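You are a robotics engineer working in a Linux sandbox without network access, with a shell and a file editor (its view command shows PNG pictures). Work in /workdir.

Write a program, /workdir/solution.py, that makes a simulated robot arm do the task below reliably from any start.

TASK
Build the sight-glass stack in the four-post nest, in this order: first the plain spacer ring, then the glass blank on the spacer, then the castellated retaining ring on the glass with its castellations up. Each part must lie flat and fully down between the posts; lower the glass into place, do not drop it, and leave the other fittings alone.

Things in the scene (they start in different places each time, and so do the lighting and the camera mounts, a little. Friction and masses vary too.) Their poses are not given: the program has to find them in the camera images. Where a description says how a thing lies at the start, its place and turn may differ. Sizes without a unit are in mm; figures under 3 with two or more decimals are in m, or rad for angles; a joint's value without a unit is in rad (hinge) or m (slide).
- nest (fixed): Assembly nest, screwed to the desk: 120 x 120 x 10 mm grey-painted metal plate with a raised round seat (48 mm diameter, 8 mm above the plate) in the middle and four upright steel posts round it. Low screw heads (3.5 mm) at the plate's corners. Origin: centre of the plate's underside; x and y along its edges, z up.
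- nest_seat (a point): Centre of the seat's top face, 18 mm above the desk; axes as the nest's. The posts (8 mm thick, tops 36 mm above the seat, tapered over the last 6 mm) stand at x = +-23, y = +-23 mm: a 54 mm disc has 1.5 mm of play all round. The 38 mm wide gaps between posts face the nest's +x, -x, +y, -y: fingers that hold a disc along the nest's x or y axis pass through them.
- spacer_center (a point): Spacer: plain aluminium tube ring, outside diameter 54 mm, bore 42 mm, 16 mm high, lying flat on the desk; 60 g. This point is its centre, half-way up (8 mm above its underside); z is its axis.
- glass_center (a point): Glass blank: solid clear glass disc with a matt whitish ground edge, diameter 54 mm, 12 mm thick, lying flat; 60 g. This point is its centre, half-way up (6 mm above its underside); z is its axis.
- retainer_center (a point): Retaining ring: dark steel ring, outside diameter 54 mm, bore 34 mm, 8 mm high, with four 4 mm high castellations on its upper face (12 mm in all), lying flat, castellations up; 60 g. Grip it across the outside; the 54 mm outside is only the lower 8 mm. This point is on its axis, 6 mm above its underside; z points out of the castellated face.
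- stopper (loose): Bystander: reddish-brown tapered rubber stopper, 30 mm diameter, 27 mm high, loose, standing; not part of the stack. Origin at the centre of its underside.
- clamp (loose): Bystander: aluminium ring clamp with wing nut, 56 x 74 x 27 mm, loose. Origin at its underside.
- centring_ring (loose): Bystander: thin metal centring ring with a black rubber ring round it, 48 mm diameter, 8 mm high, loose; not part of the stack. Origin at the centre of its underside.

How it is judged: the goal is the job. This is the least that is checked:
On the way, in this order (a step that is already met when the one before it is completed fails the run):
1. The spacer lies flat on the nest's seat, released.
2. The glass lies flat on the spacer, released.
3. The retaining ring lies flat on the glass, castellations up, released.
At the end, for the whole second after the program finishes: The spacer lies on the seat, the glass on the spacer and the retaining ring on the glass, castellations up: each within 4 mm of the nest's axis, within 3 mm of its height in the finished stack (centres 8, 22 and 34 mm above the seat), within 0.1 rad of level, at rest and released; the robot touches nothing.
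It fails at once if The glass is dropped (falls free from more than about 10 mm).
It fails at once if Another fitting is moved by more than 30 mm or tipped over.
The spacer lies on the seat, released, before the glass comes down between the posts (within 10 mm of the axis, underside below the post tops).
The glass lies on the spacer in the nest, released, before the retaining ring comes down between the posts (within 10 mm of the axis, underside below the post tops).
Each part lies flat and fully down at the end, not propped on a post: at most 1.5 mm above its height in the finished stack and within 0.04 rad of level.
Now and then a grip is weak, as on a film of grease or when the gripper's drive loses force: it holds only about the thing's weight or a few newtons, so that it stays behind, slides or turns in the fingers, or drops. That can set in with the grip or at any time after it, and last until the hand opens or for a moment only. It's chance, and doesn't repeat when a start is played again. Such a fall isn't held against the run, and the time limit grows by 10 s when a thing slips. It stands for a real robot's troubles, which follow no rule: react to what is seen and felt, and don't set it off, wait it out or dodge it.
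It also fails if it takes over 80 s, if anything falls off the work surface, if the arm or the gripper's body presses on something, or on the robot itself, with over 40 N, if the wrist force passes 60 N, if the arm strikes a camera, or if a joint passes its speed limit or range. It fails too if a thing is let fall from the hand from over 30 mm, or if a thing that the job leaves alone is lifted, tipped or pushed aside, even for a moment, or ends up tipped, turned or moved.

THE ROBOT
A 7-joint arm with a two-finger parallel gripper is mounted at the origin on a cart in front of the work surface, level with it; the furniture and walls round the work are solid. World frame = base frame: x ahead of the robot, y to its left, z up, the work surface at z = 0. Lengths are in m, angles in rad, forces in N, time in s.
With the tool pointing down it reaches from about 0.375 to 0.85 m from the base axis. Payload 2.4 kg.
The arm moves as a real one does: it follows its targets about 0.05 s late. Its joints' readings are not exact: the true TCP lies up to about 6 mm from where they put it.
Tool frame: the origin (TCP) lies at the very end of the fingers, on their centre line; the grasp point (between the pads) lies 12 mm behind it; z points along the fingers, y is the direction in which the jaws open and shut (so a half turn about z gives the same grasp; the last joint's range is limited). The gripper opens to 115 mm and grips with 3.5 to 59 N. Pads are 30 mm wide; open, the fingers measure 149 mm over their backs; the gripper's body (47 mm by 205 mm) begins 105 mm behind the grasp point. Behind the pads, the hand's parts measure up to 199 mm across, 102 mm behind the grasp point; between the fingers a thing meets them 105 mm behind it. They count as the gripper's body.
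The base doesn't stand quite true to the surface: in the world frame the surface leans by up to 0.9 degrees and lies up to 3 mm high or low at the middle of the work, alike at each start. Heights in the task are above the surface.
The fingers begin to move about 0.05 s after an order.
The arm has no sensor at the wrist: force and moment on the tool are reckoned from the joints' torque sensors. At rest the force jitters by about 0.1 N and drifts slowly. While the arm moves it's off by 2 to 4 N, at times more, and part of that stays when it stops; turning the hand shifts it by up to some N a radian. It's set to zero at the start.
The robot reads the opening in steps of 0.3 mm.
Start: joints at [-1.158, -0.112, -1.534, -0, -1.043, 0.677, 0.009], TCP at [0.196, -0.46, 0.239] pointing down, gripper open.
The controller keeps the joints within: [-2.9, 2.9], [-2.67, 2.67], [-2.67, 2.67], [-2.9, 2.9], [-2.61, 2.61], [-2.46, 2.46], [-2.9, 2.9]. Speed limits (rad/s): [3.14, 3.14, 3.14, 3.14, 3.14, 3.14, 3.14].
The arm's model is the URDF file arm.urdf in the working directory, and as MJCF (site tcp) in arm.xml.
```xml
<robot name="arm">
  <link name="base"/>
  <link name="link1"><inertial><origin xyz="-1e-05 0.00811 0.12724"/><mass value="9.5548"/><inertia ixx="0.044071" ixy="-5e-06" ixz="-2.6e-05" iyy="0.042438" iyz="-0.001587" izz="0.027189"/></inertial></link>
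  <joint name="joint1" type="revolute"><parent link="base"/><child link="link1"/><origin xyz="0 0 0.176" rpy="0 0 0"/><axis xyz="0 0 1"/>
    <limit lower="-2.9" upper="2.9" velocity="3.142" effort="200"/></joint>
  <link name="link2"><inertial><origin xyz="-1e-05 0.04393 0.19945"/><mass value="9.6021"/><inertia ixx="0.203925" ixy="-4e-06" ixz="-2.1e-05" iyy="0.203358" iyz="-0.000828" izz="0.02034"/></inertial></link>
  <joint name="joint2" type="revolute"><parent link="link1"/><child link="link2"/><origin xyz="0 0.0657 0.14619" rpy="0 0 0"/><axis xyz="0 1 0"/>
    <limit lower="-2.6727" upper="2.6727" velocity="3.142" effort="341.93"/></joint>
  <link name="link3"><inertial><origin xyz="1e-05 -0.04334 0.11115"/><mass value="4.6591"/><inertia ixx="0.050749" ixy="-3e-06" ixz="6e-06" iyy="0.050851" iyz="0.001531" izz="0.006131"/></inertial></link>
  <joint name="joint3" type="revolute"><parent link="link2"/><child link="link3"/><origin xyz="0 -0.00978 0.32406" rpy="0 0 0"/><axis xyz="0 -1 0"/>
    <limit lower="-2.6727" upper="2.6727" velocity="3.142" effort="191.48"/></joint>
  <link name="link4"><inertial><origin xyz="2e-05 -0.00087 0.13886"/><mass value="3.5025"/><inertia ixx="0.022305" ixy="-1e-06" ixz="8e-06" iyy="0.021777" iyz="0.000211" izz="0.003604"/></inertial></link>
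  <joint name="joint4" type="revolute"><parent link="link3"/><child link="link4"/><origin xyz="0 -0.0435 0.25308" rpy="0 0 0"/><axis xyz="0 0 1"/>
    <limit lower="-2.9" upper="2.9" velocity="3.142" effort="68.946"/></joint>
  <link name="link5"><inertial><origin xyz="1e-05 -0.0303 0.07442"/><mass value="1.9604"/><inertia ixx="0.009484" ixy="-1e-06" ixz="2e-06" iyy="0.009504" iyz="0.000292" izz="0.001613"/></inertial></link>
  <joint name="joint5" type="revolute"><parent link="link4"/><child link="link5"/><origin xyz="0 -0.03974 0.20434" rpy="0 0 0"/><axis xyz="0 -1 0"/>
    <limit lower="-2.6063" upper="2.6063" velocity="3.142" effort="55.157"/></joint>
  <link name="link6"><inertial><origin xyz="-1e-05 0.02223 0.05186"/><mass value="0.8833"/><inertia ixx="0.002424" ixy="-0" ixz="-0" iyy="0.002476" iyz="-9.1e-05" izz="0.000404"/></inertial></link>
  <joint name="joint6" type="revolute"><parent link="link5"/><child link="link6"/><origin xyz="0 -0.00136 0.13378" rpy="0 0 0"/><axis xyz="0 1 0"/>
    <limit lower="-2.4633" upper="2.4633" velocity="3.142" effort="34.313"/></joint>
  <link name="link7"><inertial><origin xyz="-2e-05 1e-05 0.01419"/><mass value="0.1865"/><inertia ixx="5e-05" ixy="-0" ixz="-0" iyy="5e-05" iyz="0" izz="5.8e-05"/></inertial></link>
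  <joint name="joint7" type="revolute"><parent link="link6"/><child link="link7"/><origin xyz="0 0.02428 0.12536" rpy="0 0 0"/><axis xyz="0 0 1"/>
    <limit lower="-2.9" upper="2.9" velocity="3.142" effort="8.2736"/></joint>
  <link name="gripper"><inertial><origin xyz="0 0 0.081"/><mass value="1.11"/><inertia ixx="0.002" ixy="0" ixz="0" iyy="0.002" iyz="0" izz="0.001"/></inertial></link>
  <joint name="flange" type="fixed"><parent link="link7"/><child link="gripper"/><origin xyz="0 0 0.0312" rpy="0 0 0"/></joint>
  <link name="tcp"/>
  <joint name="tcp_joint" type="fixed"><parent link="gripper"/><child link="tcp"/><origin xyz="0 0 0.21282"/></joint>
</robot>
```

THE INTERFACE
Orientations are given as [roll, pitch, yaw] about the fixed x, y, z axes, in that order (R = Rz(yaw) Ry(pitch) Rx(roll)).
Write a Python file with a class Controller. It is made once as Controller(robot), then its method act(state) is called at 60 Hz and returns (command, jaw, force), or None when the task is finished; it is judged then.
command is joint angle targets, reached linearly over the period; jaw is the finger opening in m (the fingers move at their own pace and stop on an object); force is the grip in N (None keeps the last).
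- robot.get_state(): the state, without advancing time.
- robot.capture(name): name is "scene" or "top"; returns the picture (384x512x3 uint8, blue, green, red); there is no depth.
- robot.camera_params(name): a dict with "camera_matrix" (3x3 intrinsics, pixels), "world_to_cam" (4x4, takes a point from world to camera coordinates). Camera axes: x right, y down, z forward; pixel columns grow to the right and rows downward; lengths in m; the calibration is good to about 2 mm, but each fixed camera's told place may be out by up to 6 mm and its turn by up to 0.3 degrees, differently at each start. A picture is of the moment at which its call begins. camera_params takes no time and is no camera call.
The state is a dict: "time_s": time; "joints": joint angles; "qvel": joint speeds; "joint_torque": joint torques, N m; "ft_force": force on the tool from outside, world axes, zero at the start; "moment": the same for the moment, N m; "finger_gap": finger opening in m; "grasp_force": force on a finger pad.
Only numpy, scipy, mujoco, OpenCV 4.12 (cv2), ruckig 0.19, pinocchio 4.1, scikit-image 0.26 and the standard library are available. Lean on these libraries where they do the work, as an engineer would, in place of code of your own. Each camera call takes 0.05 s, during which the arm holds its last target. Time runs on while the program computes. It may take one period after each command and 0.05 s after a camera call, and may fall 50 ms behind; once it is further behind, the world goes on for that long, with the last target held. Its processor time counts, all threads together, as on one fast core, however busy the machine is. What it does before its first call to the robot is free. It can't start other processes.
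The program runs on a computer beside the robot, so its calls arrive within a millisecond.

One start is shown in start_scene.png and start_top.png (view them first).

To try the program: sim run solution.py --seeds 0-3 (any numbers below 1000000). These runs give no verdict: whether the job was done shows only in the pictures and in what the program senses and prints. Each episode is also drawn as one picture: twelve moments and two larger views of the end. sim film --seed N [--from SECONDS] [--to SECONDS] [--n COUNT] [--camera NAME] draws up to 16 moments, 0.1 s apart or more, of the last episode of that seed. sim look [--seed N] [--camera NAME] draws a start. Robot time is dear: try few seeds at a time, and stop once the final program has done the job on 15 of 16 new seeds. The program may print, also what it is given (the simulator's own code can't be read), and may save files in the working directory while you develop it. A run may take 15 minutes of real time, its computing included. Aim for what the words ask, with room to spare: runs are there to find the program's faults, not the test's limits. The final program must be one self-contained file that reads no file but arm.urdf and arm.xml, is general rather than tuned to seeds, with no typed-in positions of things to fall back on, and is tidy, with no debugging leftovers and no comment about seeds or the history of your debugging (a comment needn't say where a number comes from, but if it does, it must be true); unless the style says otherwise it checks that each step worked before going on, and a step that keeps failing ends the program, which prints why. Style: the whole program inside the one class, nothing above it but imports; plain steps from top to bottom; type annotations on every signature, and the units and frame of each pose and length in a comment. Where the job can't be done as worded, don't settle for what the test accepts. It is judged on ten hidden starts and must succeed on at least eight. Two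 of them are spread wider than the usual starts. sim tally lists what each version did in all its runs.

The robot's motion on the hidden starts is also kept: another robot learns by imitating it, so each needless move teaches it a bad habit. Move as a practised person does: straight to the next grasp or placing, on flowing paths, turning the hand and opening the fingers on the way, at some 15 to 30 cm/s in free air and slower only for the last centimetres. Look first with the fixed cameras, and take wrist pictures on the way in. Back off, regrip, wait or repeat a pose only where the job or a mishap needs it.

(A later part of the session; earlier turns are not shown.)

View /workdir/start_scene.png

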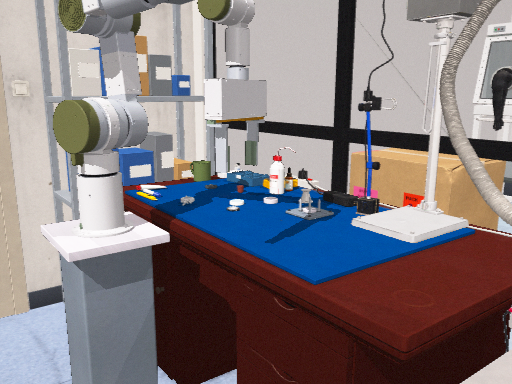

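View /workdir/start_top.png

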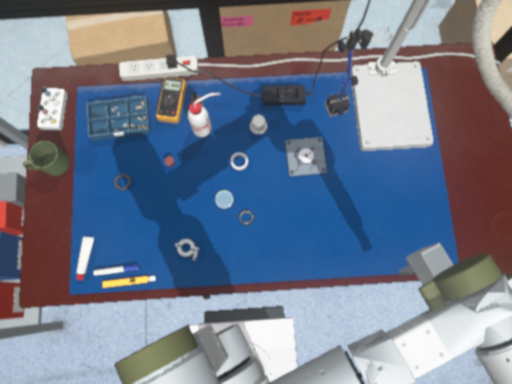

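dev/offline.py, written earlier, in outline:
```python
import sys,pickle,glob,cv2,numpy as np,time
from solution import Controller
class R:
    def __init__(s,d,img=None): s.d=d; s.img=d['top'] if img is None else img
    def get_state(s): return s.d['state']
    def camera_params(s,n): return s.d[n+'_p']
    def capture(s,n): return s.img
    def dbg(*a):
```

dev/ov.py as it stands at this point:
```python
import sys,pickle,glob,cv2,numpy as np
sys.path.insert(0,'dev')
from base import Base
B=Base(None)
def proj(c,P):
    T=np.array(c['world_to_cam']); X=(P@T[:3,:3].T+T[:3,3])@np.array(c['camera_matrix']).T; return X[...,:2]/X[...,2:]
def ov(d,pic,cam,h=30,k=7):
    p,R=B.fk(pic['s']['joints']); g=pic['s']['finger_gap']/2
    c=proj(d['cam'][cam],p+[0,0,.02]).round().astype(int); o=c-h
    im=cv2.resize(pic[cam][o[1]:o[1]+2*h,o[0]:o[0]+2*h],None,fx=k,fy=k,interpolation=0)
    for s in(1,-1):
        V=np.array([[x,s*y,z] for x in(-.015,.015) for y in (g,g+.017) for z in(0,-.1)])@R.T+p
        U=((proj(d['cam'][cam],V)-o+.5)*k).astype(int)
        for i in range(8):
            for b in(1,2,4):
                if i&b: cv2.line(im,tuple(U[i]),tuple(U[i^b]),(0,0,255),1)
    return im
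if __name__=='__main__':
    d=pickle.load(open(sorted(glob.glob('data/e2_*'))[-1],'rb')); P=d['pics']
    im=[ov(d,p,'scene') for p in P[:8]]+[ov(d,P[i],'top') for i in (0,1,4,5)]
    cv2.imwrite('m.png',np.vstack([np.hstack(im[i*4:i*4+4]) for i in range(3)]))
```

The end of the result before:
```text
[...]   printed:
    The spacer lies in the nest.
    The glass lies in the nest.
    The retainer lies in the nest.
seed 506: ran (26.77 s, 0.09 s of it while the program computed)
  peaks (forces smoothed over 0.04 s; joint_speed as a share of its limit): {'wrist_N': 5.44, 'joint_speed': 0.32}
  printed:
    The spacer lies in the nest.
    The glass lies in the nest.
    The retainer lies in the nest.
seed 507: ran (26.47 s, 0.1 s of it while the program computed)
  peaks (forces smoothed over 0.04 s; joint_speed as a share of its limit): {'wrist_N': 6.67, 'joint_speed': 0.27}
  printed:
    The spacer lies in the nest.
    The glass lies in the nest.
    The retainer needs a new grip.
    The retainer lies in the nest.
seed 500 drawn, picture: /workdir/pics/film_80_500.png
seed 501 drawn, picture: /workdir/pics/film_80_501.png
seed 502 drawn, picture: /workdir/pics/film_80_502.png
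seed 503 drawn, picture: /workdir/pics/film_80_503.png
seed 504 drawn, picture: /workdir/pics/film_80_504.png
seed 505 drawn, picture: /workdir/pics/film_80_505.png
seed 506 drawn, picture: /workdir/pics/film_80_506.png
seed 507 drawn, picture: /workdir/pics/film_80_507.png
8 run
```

```bash
cd /workdir; sim run solution.py --seeds 508-515 | tee -a dev/final.txt | grep -v drawn; cat > dev/fin.py <<'E'
import cv2,numpy as np,glob,re,subprocess,sys,os
sys.path.insert(0,'dev')
from offline import *
from ov import proj
D=pickle.load(open(sorted(glob.glob('data/s_*'))[0],'rb')); ims=[]; tops=[]
for s,f in re.findall(r'seed (\d+) drawn, picture: (\S+)',open('dev/final.txt').read()):
    p=subprocess.check_output(f'sim look --seed {s} --camera top',shell=True,text=True).split()[-1]; l=cv2.imread(p)
    c=Controller(R(D,l)); n=c.find_nest(c.mat_cover(l))[0]; F=cv2.imread(f); u,v=(proj(D['scene_p'],n+[0,0,.03])*600/512).astype(int)
    a=cv2.resize(F[675:,600:][v-30:v+30,u-38:u+38],None,fx=5,fy=5,interpolation=cv2.INTER_CUBIC); a=cv2.convertScaleAbs(a,alpha=1.6); cv2.putText(a,s,(5,22),0,.7,(0,255,255),2); ims.append(a)
    t=cv2.resize(F[675:,:600],(512,384),interpolation=cv2.INTER_AREA); tops.append(cv2.resize(cv2.addWeighted(t,.8,l,.45,0)[90:280,110:360],None,fx=1.6,fy=1.6))
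cv2.imwrite('m.png',np.vstack([np.hstack(ims[i:i+4]) for i in range(0,16,4)])); cv2.imwrite('m2.png',np.vstack([np.hstack(tops[i:i+4]) for i in range(0,16,4)]))
# reach extremes, kinematics only
for xy in ([.72,.45],[.35,-.15],[.33,.5],[.8,0.]):
    c=Controller(R(D)); c.survey(); Q=[c.joints]
    for goal in (xy,[.55,-.3]):
        for _ in c.travel(c.above(np.array(goal),.002),2.0): c.joints=c.inverse(c.position,c.upright(c.yaw),c.joints); Q.append(c.joints)
        e=np.linalg.norm(c.forward(c.joints)[0]-c.position)
    Q=np.array(Q); print(xy,np.abs(np.diff(Q[1:],axis=0)).max()*60,np.abs(Q).max(0),e)
E
python dev/fin.py
```

View /workdir/m.png

View /workdir/m2.png

```text
seed 508: ran (26.71 s, 0.11 s of it while the program computed)
  peaks (forces smoothed over 0.04 s; joint_speed as a share of its limit): {'wrist_N': 14.01, 'joint_speed': 0.24}
  printed:
    The spacer lies in the nest.
    The glass slipped.
    The glass lies in the nest.
    The retainer lies in the nest.
seed 509: ran (28.37 s, 0.1 s of it while the program computed)
  peaks (forces smoothed over 0.04 s; joint_speed as a share of its limit): {'wrist_N': 13.58, 'joint_speed': 0.48}
  printed:
    The spacer lies in the nest.
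    The glass lies in the nest.
    The retainer slipped.
    The retainer lies in the nest.
seed 510: ran (26.18 s, 0.1 s of it while the program computed)
  peaks (forces smoothed over 0.04 s; joint_speed as a share of its limit): {'wrist_N': 5.5, 'joint_speed': 0.63}
  printed:
    The spacer lies in the nest.
    The glass lies in the nest.
    The retainer lies in the nest.
seed 511: ran (24.61 s, 0.09 s of it while the program computed)
  peaks (forces smoothed over 0.04 s; joint_speed as a share of its limit): {'wrist_N': 3.55, 'joint_speed': 0.24}
  printed:
    The spacer lies in the nest.
    The glass lies in the nest.
    The retainer lies in the nest.
seed 512: ran (25.52 s, 0.08 s of it while the program computed)
  peaks (forces smoothed over 0.04 s; joint_speed as a share of its limit): {'wrist_N': 5.67, 'joint_speed': 0.37}
  printed:
    The spacer lies in the nest.
    The glass lies in the nest.
    The retainer lies in the nest.
seed 513: ran (25.32 s, 0.08 s of it while the program computed)
  peaks (forces smoothed over 0.04 s; joint_speed as a share of its limit): {'wrist_N': 6.04, 'joint_speed': 0.37}
  printed:
    The spacer lies in the nest.
    The glass lies in the nest.
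    The retainer lies in the nest.
seed 514: ran (24.82 s, 0.08 s of it while the program computed)
  peaks (forces smoothed over 0.04 s; joint_speed as a share of its limit): {'wrist_N': 6.6, 'joint_speed': 0.33}
  printed:
    The spacer lies in the nest.
    The glass lies in the nest.
    The retainer lies in the nest.
seed 515: ran (25.76 s, 0.09 s of it while the program computed)
  peaks (forces smoothed over 0.04 s; joint_speed as a share of its limit): {'wrist_N': 6.07, 'joint_speed': 0.2}
  printed:
    The spacer lies in the nest.
    The glass lies in the nest.
    The retainer lies in the nest.
8 run
[0.72, 0.45] 1.0171912112875914 [1.1583 1.0778 1.848  0.0118 1.151  1.0509 1.7071] 2.439958869575418e-16
[0.35, -0.15] 0.7735773281932901 [1.1583 0.411  2.1562 0.0118 1.125  0.6769 0.7655] 4.0020473816089505e-16
[0.33, 0.5] 1.0219363724028854 [1.1583 0.8347 2.1506 0.012  1.3806 0.6769 2.1342] 2.455280055435922e-15
[0.8, 0.0] 0.7670301879310903 [1.1583 0.8889 1.6339 0.0118 1.0537 0.8951 1.1531] 2.3350926105144244e-16
```

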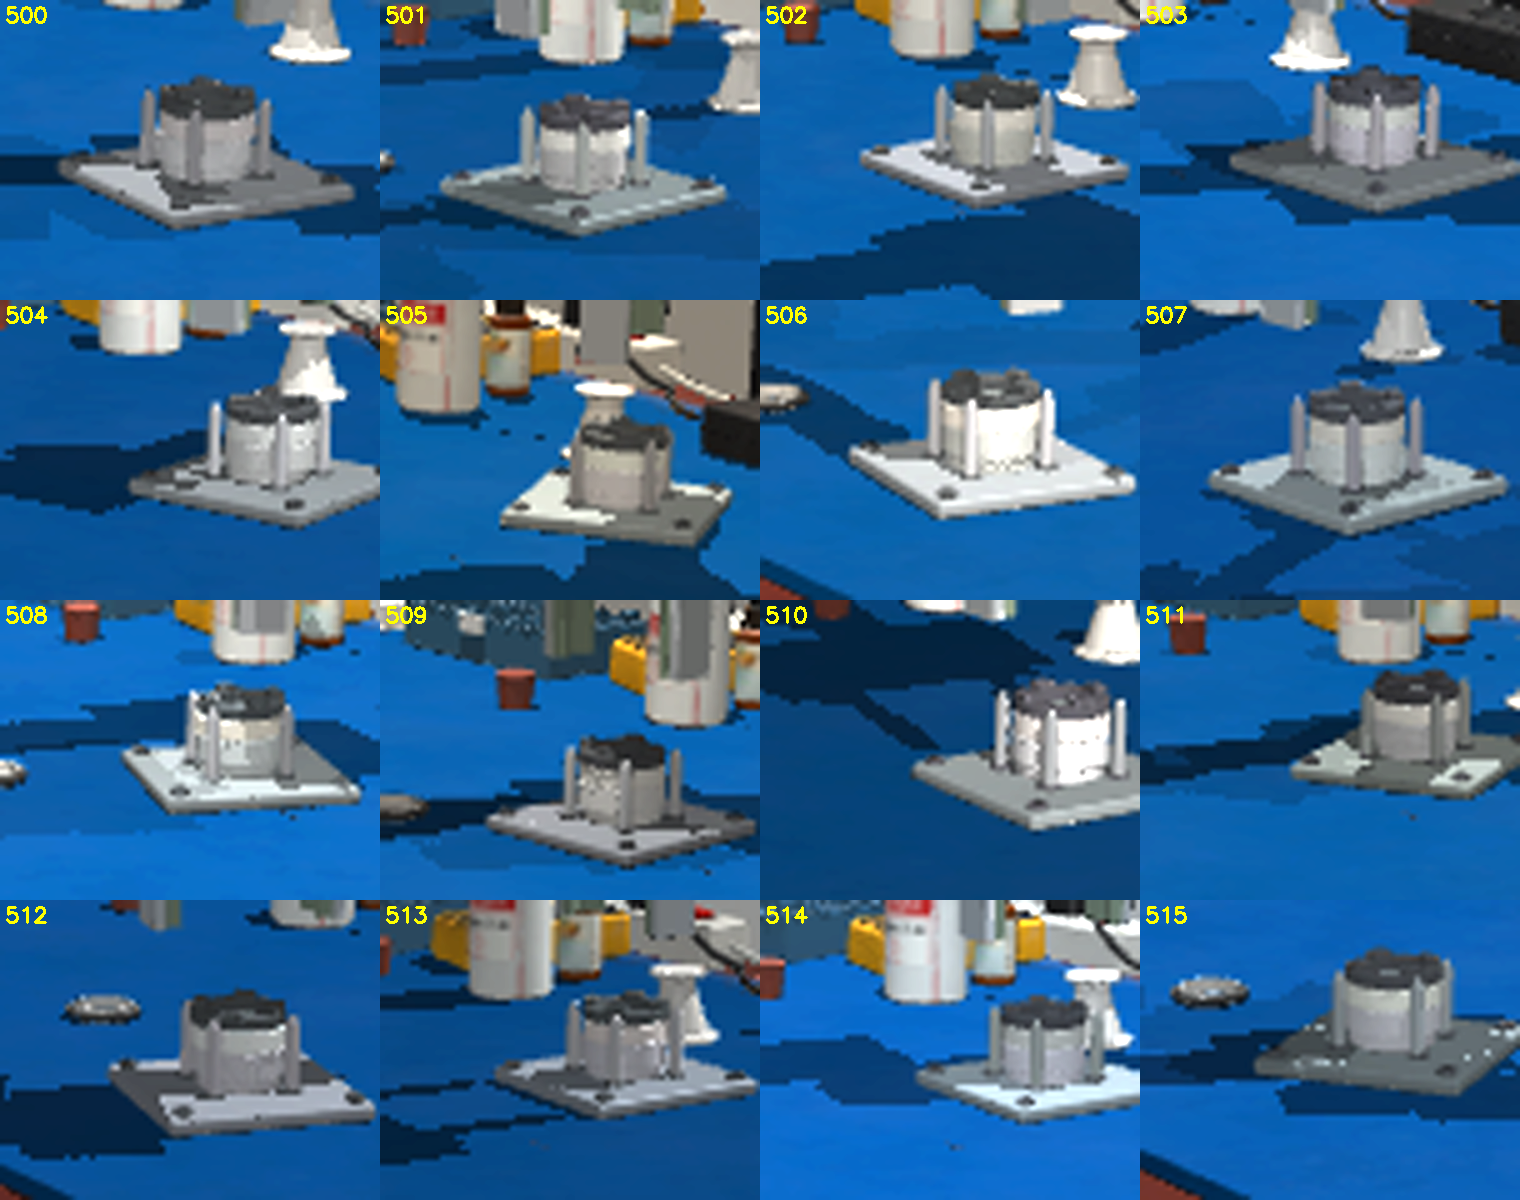

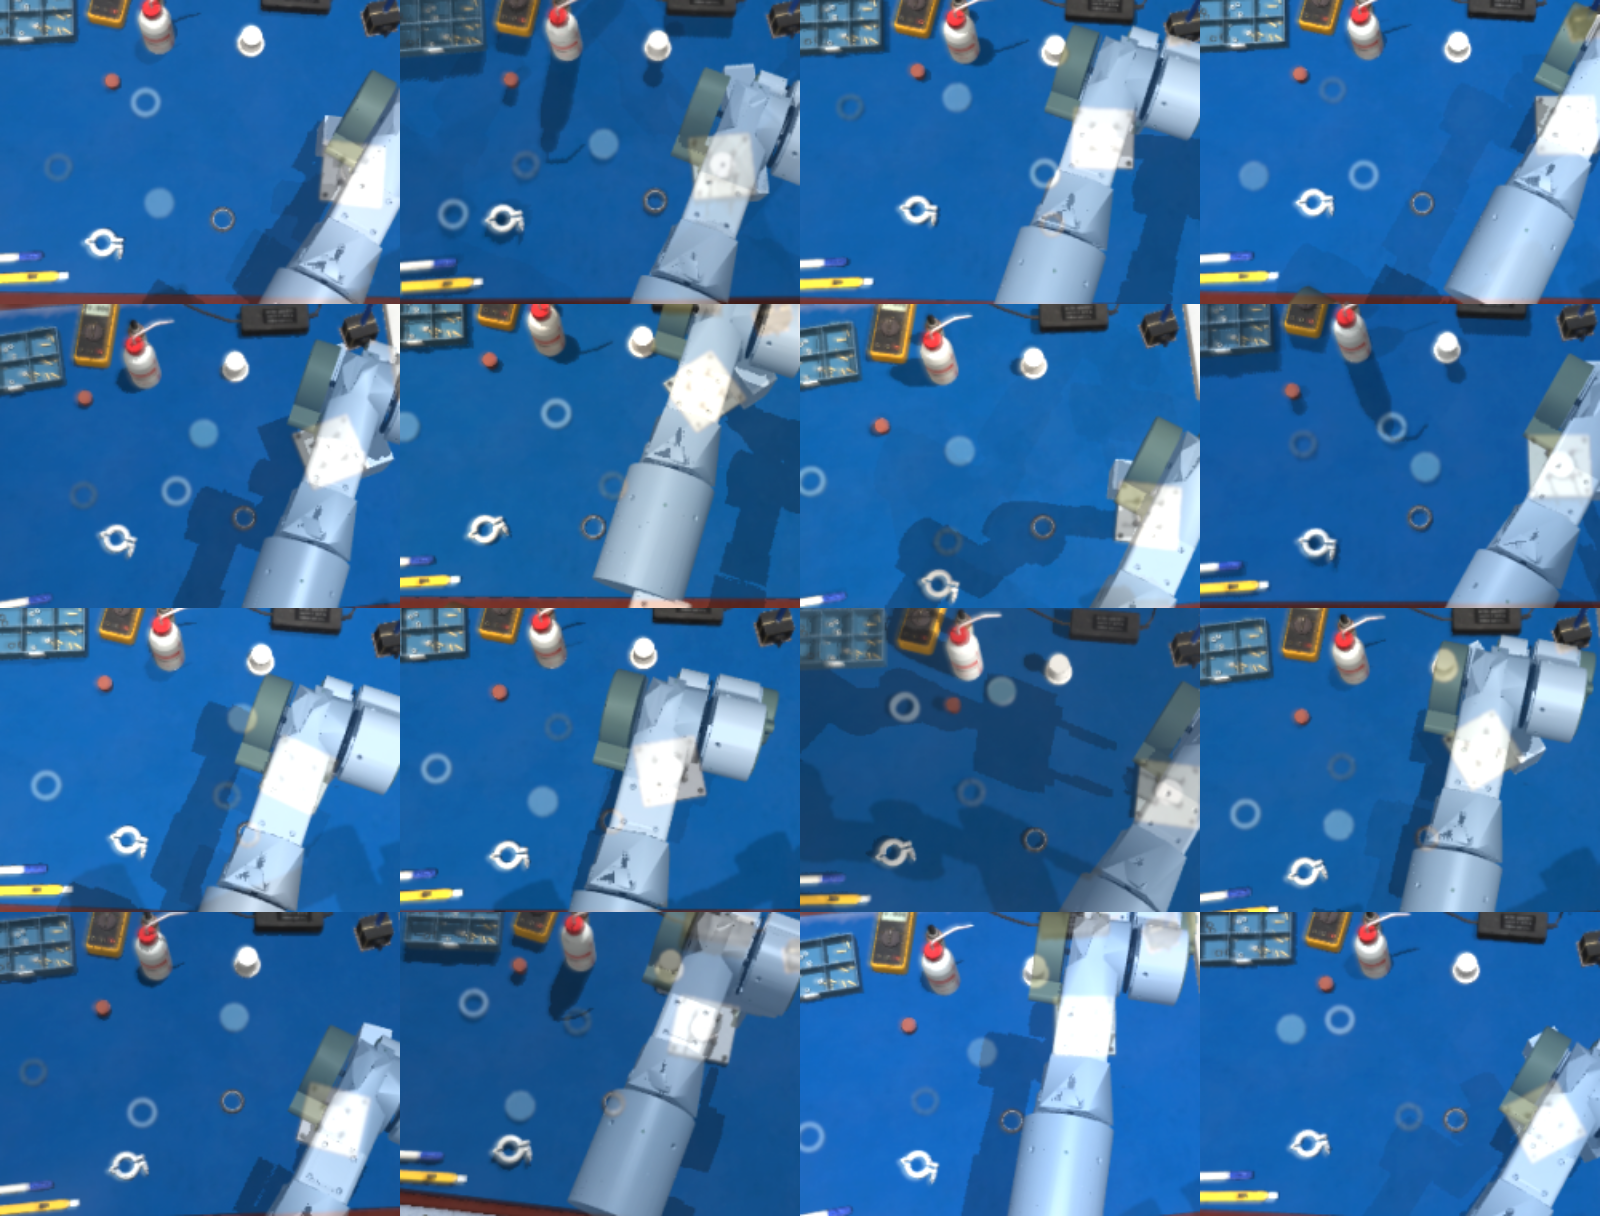

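```bash
cd /workdir; a=$(sim film --seed 508 --from 12 --to 19 --n 16 | awk '{print $2}'); b=$(sim film --seed 509 --from 20.5 --to 27.5 --n 16| awk '{print $2}'); python - $a $b <<'E'
import cv2,sys,numpy as np
out=[]
for f in sys.argv[1:]:
    F=cv2.imread(f); h,w=F.shape[0]//4,F.shape[1]//4; print(F.shape)
    t=[cv2.resize(F[r*h:(r+1)*h,c*w:(c+1)*w][int(.38*h):int(.62*h),int(.46*w):int(.66*w)],(200,180),interpolation=cv2.INTER_CUBIC) for r in range(4) for c in range(4)]
    out+=[np.hstack(t[:8]),np.hstack(t[8:])]
cv2.imwrite('m.png',cv2.convertScaleAbs(np.vstack(out),alpha=1.6))
E
sim tally solution.py; sim tally | tail -40
```

View /workdir/m.png

```text
(900, 1200, 3)
(900, 1200, 3)
versions 1-7: 20 runs
version 8, dev/probe.py: 6 runs, on seeds 8-13; peak wrist force 16 N, highest fall 0 mm, largest shift of a thing to be left alone 0 mm
version 9, dev/offset.py: 4 runs, on seeds 1,9,11,13; peak wrist force 14 N, highest fall 0 mm, largest shift of a thing to be left alone 0 mm
version 10, dev/calrun.py: 6 runs, on seeds 9,11,13-16; peak wrist force 4 N, highest fall 0 mm, largest shift of a thing to be left alone 0 mm
version 11, dev/logged.py: 8 runs, on seeds 20-27; peak wrist force 10 N, highest fall 0 mm, largest shift of a thing to be left alone 0 mm
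version 12, dev/drop.py: 3 runs, on seeds 30-32; peak wrist force 15 N, highest fall 58 mm, largest shift of a thing to be left alone 0 mm
version 13, dev/drop.py: 4 runs, on seeds 31-34; peak wrist force 16 N, highest fall 61 mm, largest shift of a thing to be left alone 0 mm
version 14, dev/drop.py: 5 runs, on seeds 35-39; peak wrist force 10 N, highest fall 46 mm, largest shift of a thing to be left alone 0 mm
version 15, dev/drop.py: 5 runs, on seeds 33,37,40-42; peak wrist force 8 N, highest fall 64 mm, largest shift of a thing to be left alone 0 mm
version 16, dev/drop.py: 4 runs, on seeds 33,40-42; peak wrist force 11 N, highest fall 66 mm, largest shift of a thing to be left alone 0 mm
version 17, dev/drop.py: 5 runs, on seeds 40-44; peak wrist force 8 N, highest fall 74 mm, largest shift of a thing to be left alone 0 mm
version 18, dev/misc.py: 2 runs, on seeds 45-46; peak wrist force 21 N, highest fall 0 mm, largest shift of a thing to be left alone 0 mm
version 19, solution.py as it stands: 16 runs, on seeds 500-515; peak wrist force 14 N, highest fall 0 mm, largest shift of a thing to be left alone 0 mm
versions 1-7: 20 runs
version 8, dev/probe.py: 6 runs, on seeds 8-13; peak wrist force 16 N, highest fall 0 mm, largest shift of a thing to be left alone 0 mm
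version 9, dev/offset.py: 4 runs, on seeds 1,9,11,13; peak wrist force 14 N, highest fall 0 mm, largest shift of a thing to be left alone 0 mm
version 10, dev/calrun.py: 6 runs, on seeds 9,11,13-16; peak wrist force 4 N, highest fall 0 mm, largest shift of a thing to be left alone 0 mm
version 11, dev/logged.py: 8 runs, on seeds 20-27; peak wrist force 10 N, highest fall 0 mm, largest shift of a thing to be left alone 0 mm
version 12, dev/drop.py: 3 runs, on seeds 30-32; peak wrist force 15 N, highest fall 58 mm, largest shift of a thing to be left alone 0 mm
version 13, dev/drop.py: 4 runs, on seeds 31-34; peak wrist force 16 N, highest fall 61 mm, largest shift of a thing to be left alone 0 mm
version 14, dev/drop.py: 5 runs, on seeds 35-39; peak wrist force 10 N, highest fall 46 mm, largest shift of a thing to be left alone 0 mm
version 15, dev/drop.py: 5 runs, on seeds 33,37,40-42; peak wrist force 8 N, highest fall 64 mm, largest shift of a thing to be left alone 0 mm
version 16, dev/drop.py: 4 runs, on seeds 33,40-42; peak wrist force 11 N, highest fall 66 mm, largest shift of a thing to be left alone 0 mm
version 17, dev/drop.py: 5 runs, on seeds 40-44; peak wrist force 8 N, highest fall 74 mm, largest shift of a thing to be left alone 0 mm
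version 18, dev/misc.py: 2 runs, on seeds 45-46; peak wrist force 21 N, highest fall 0 mm, largest shift of a thing to be left alone 0 mm
version 19, solution.py as it stands: 16 runs, on seeds 500-515; peak wrist force 14 N, highest fall 0 mm, largest shift of a thing to be left alone 0 mm
```

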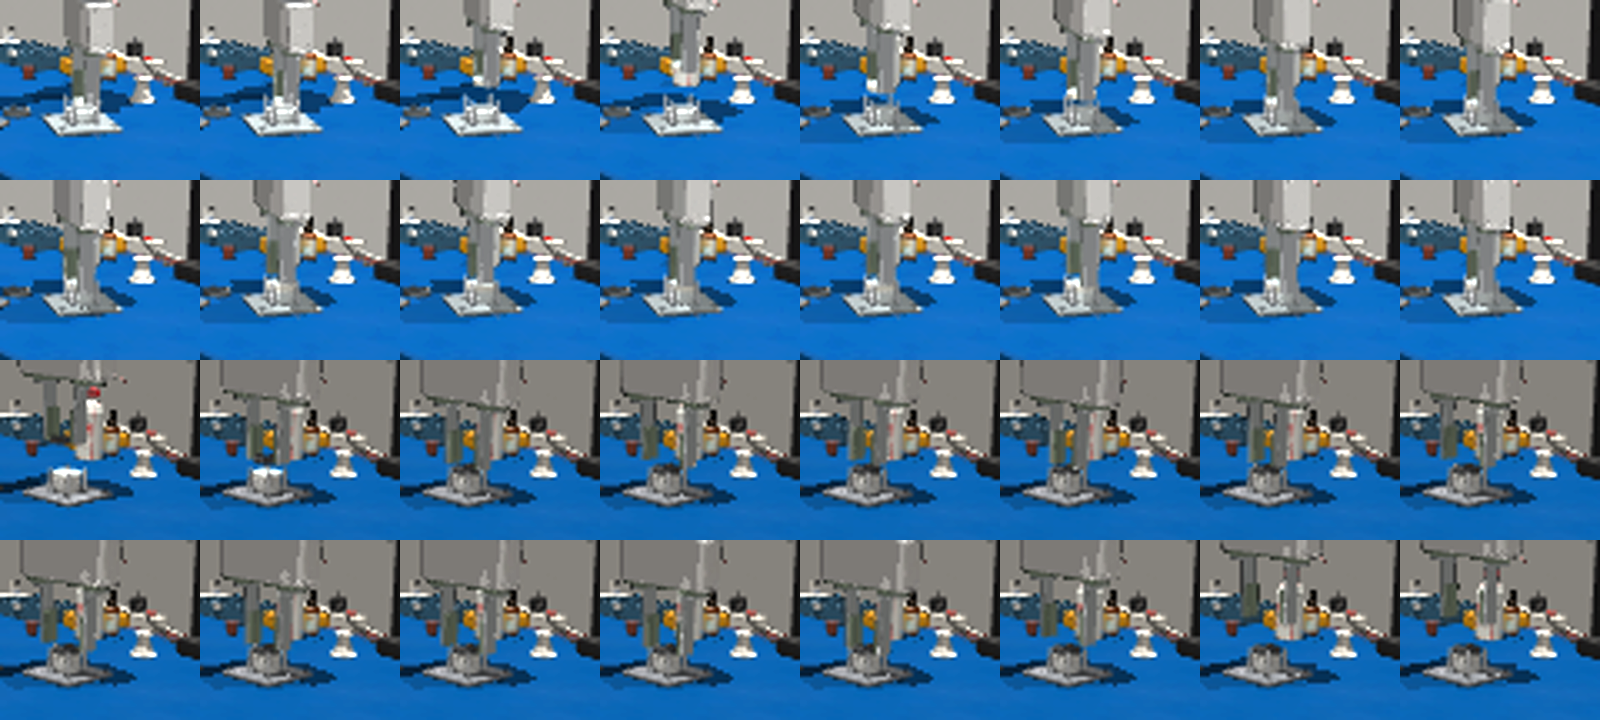

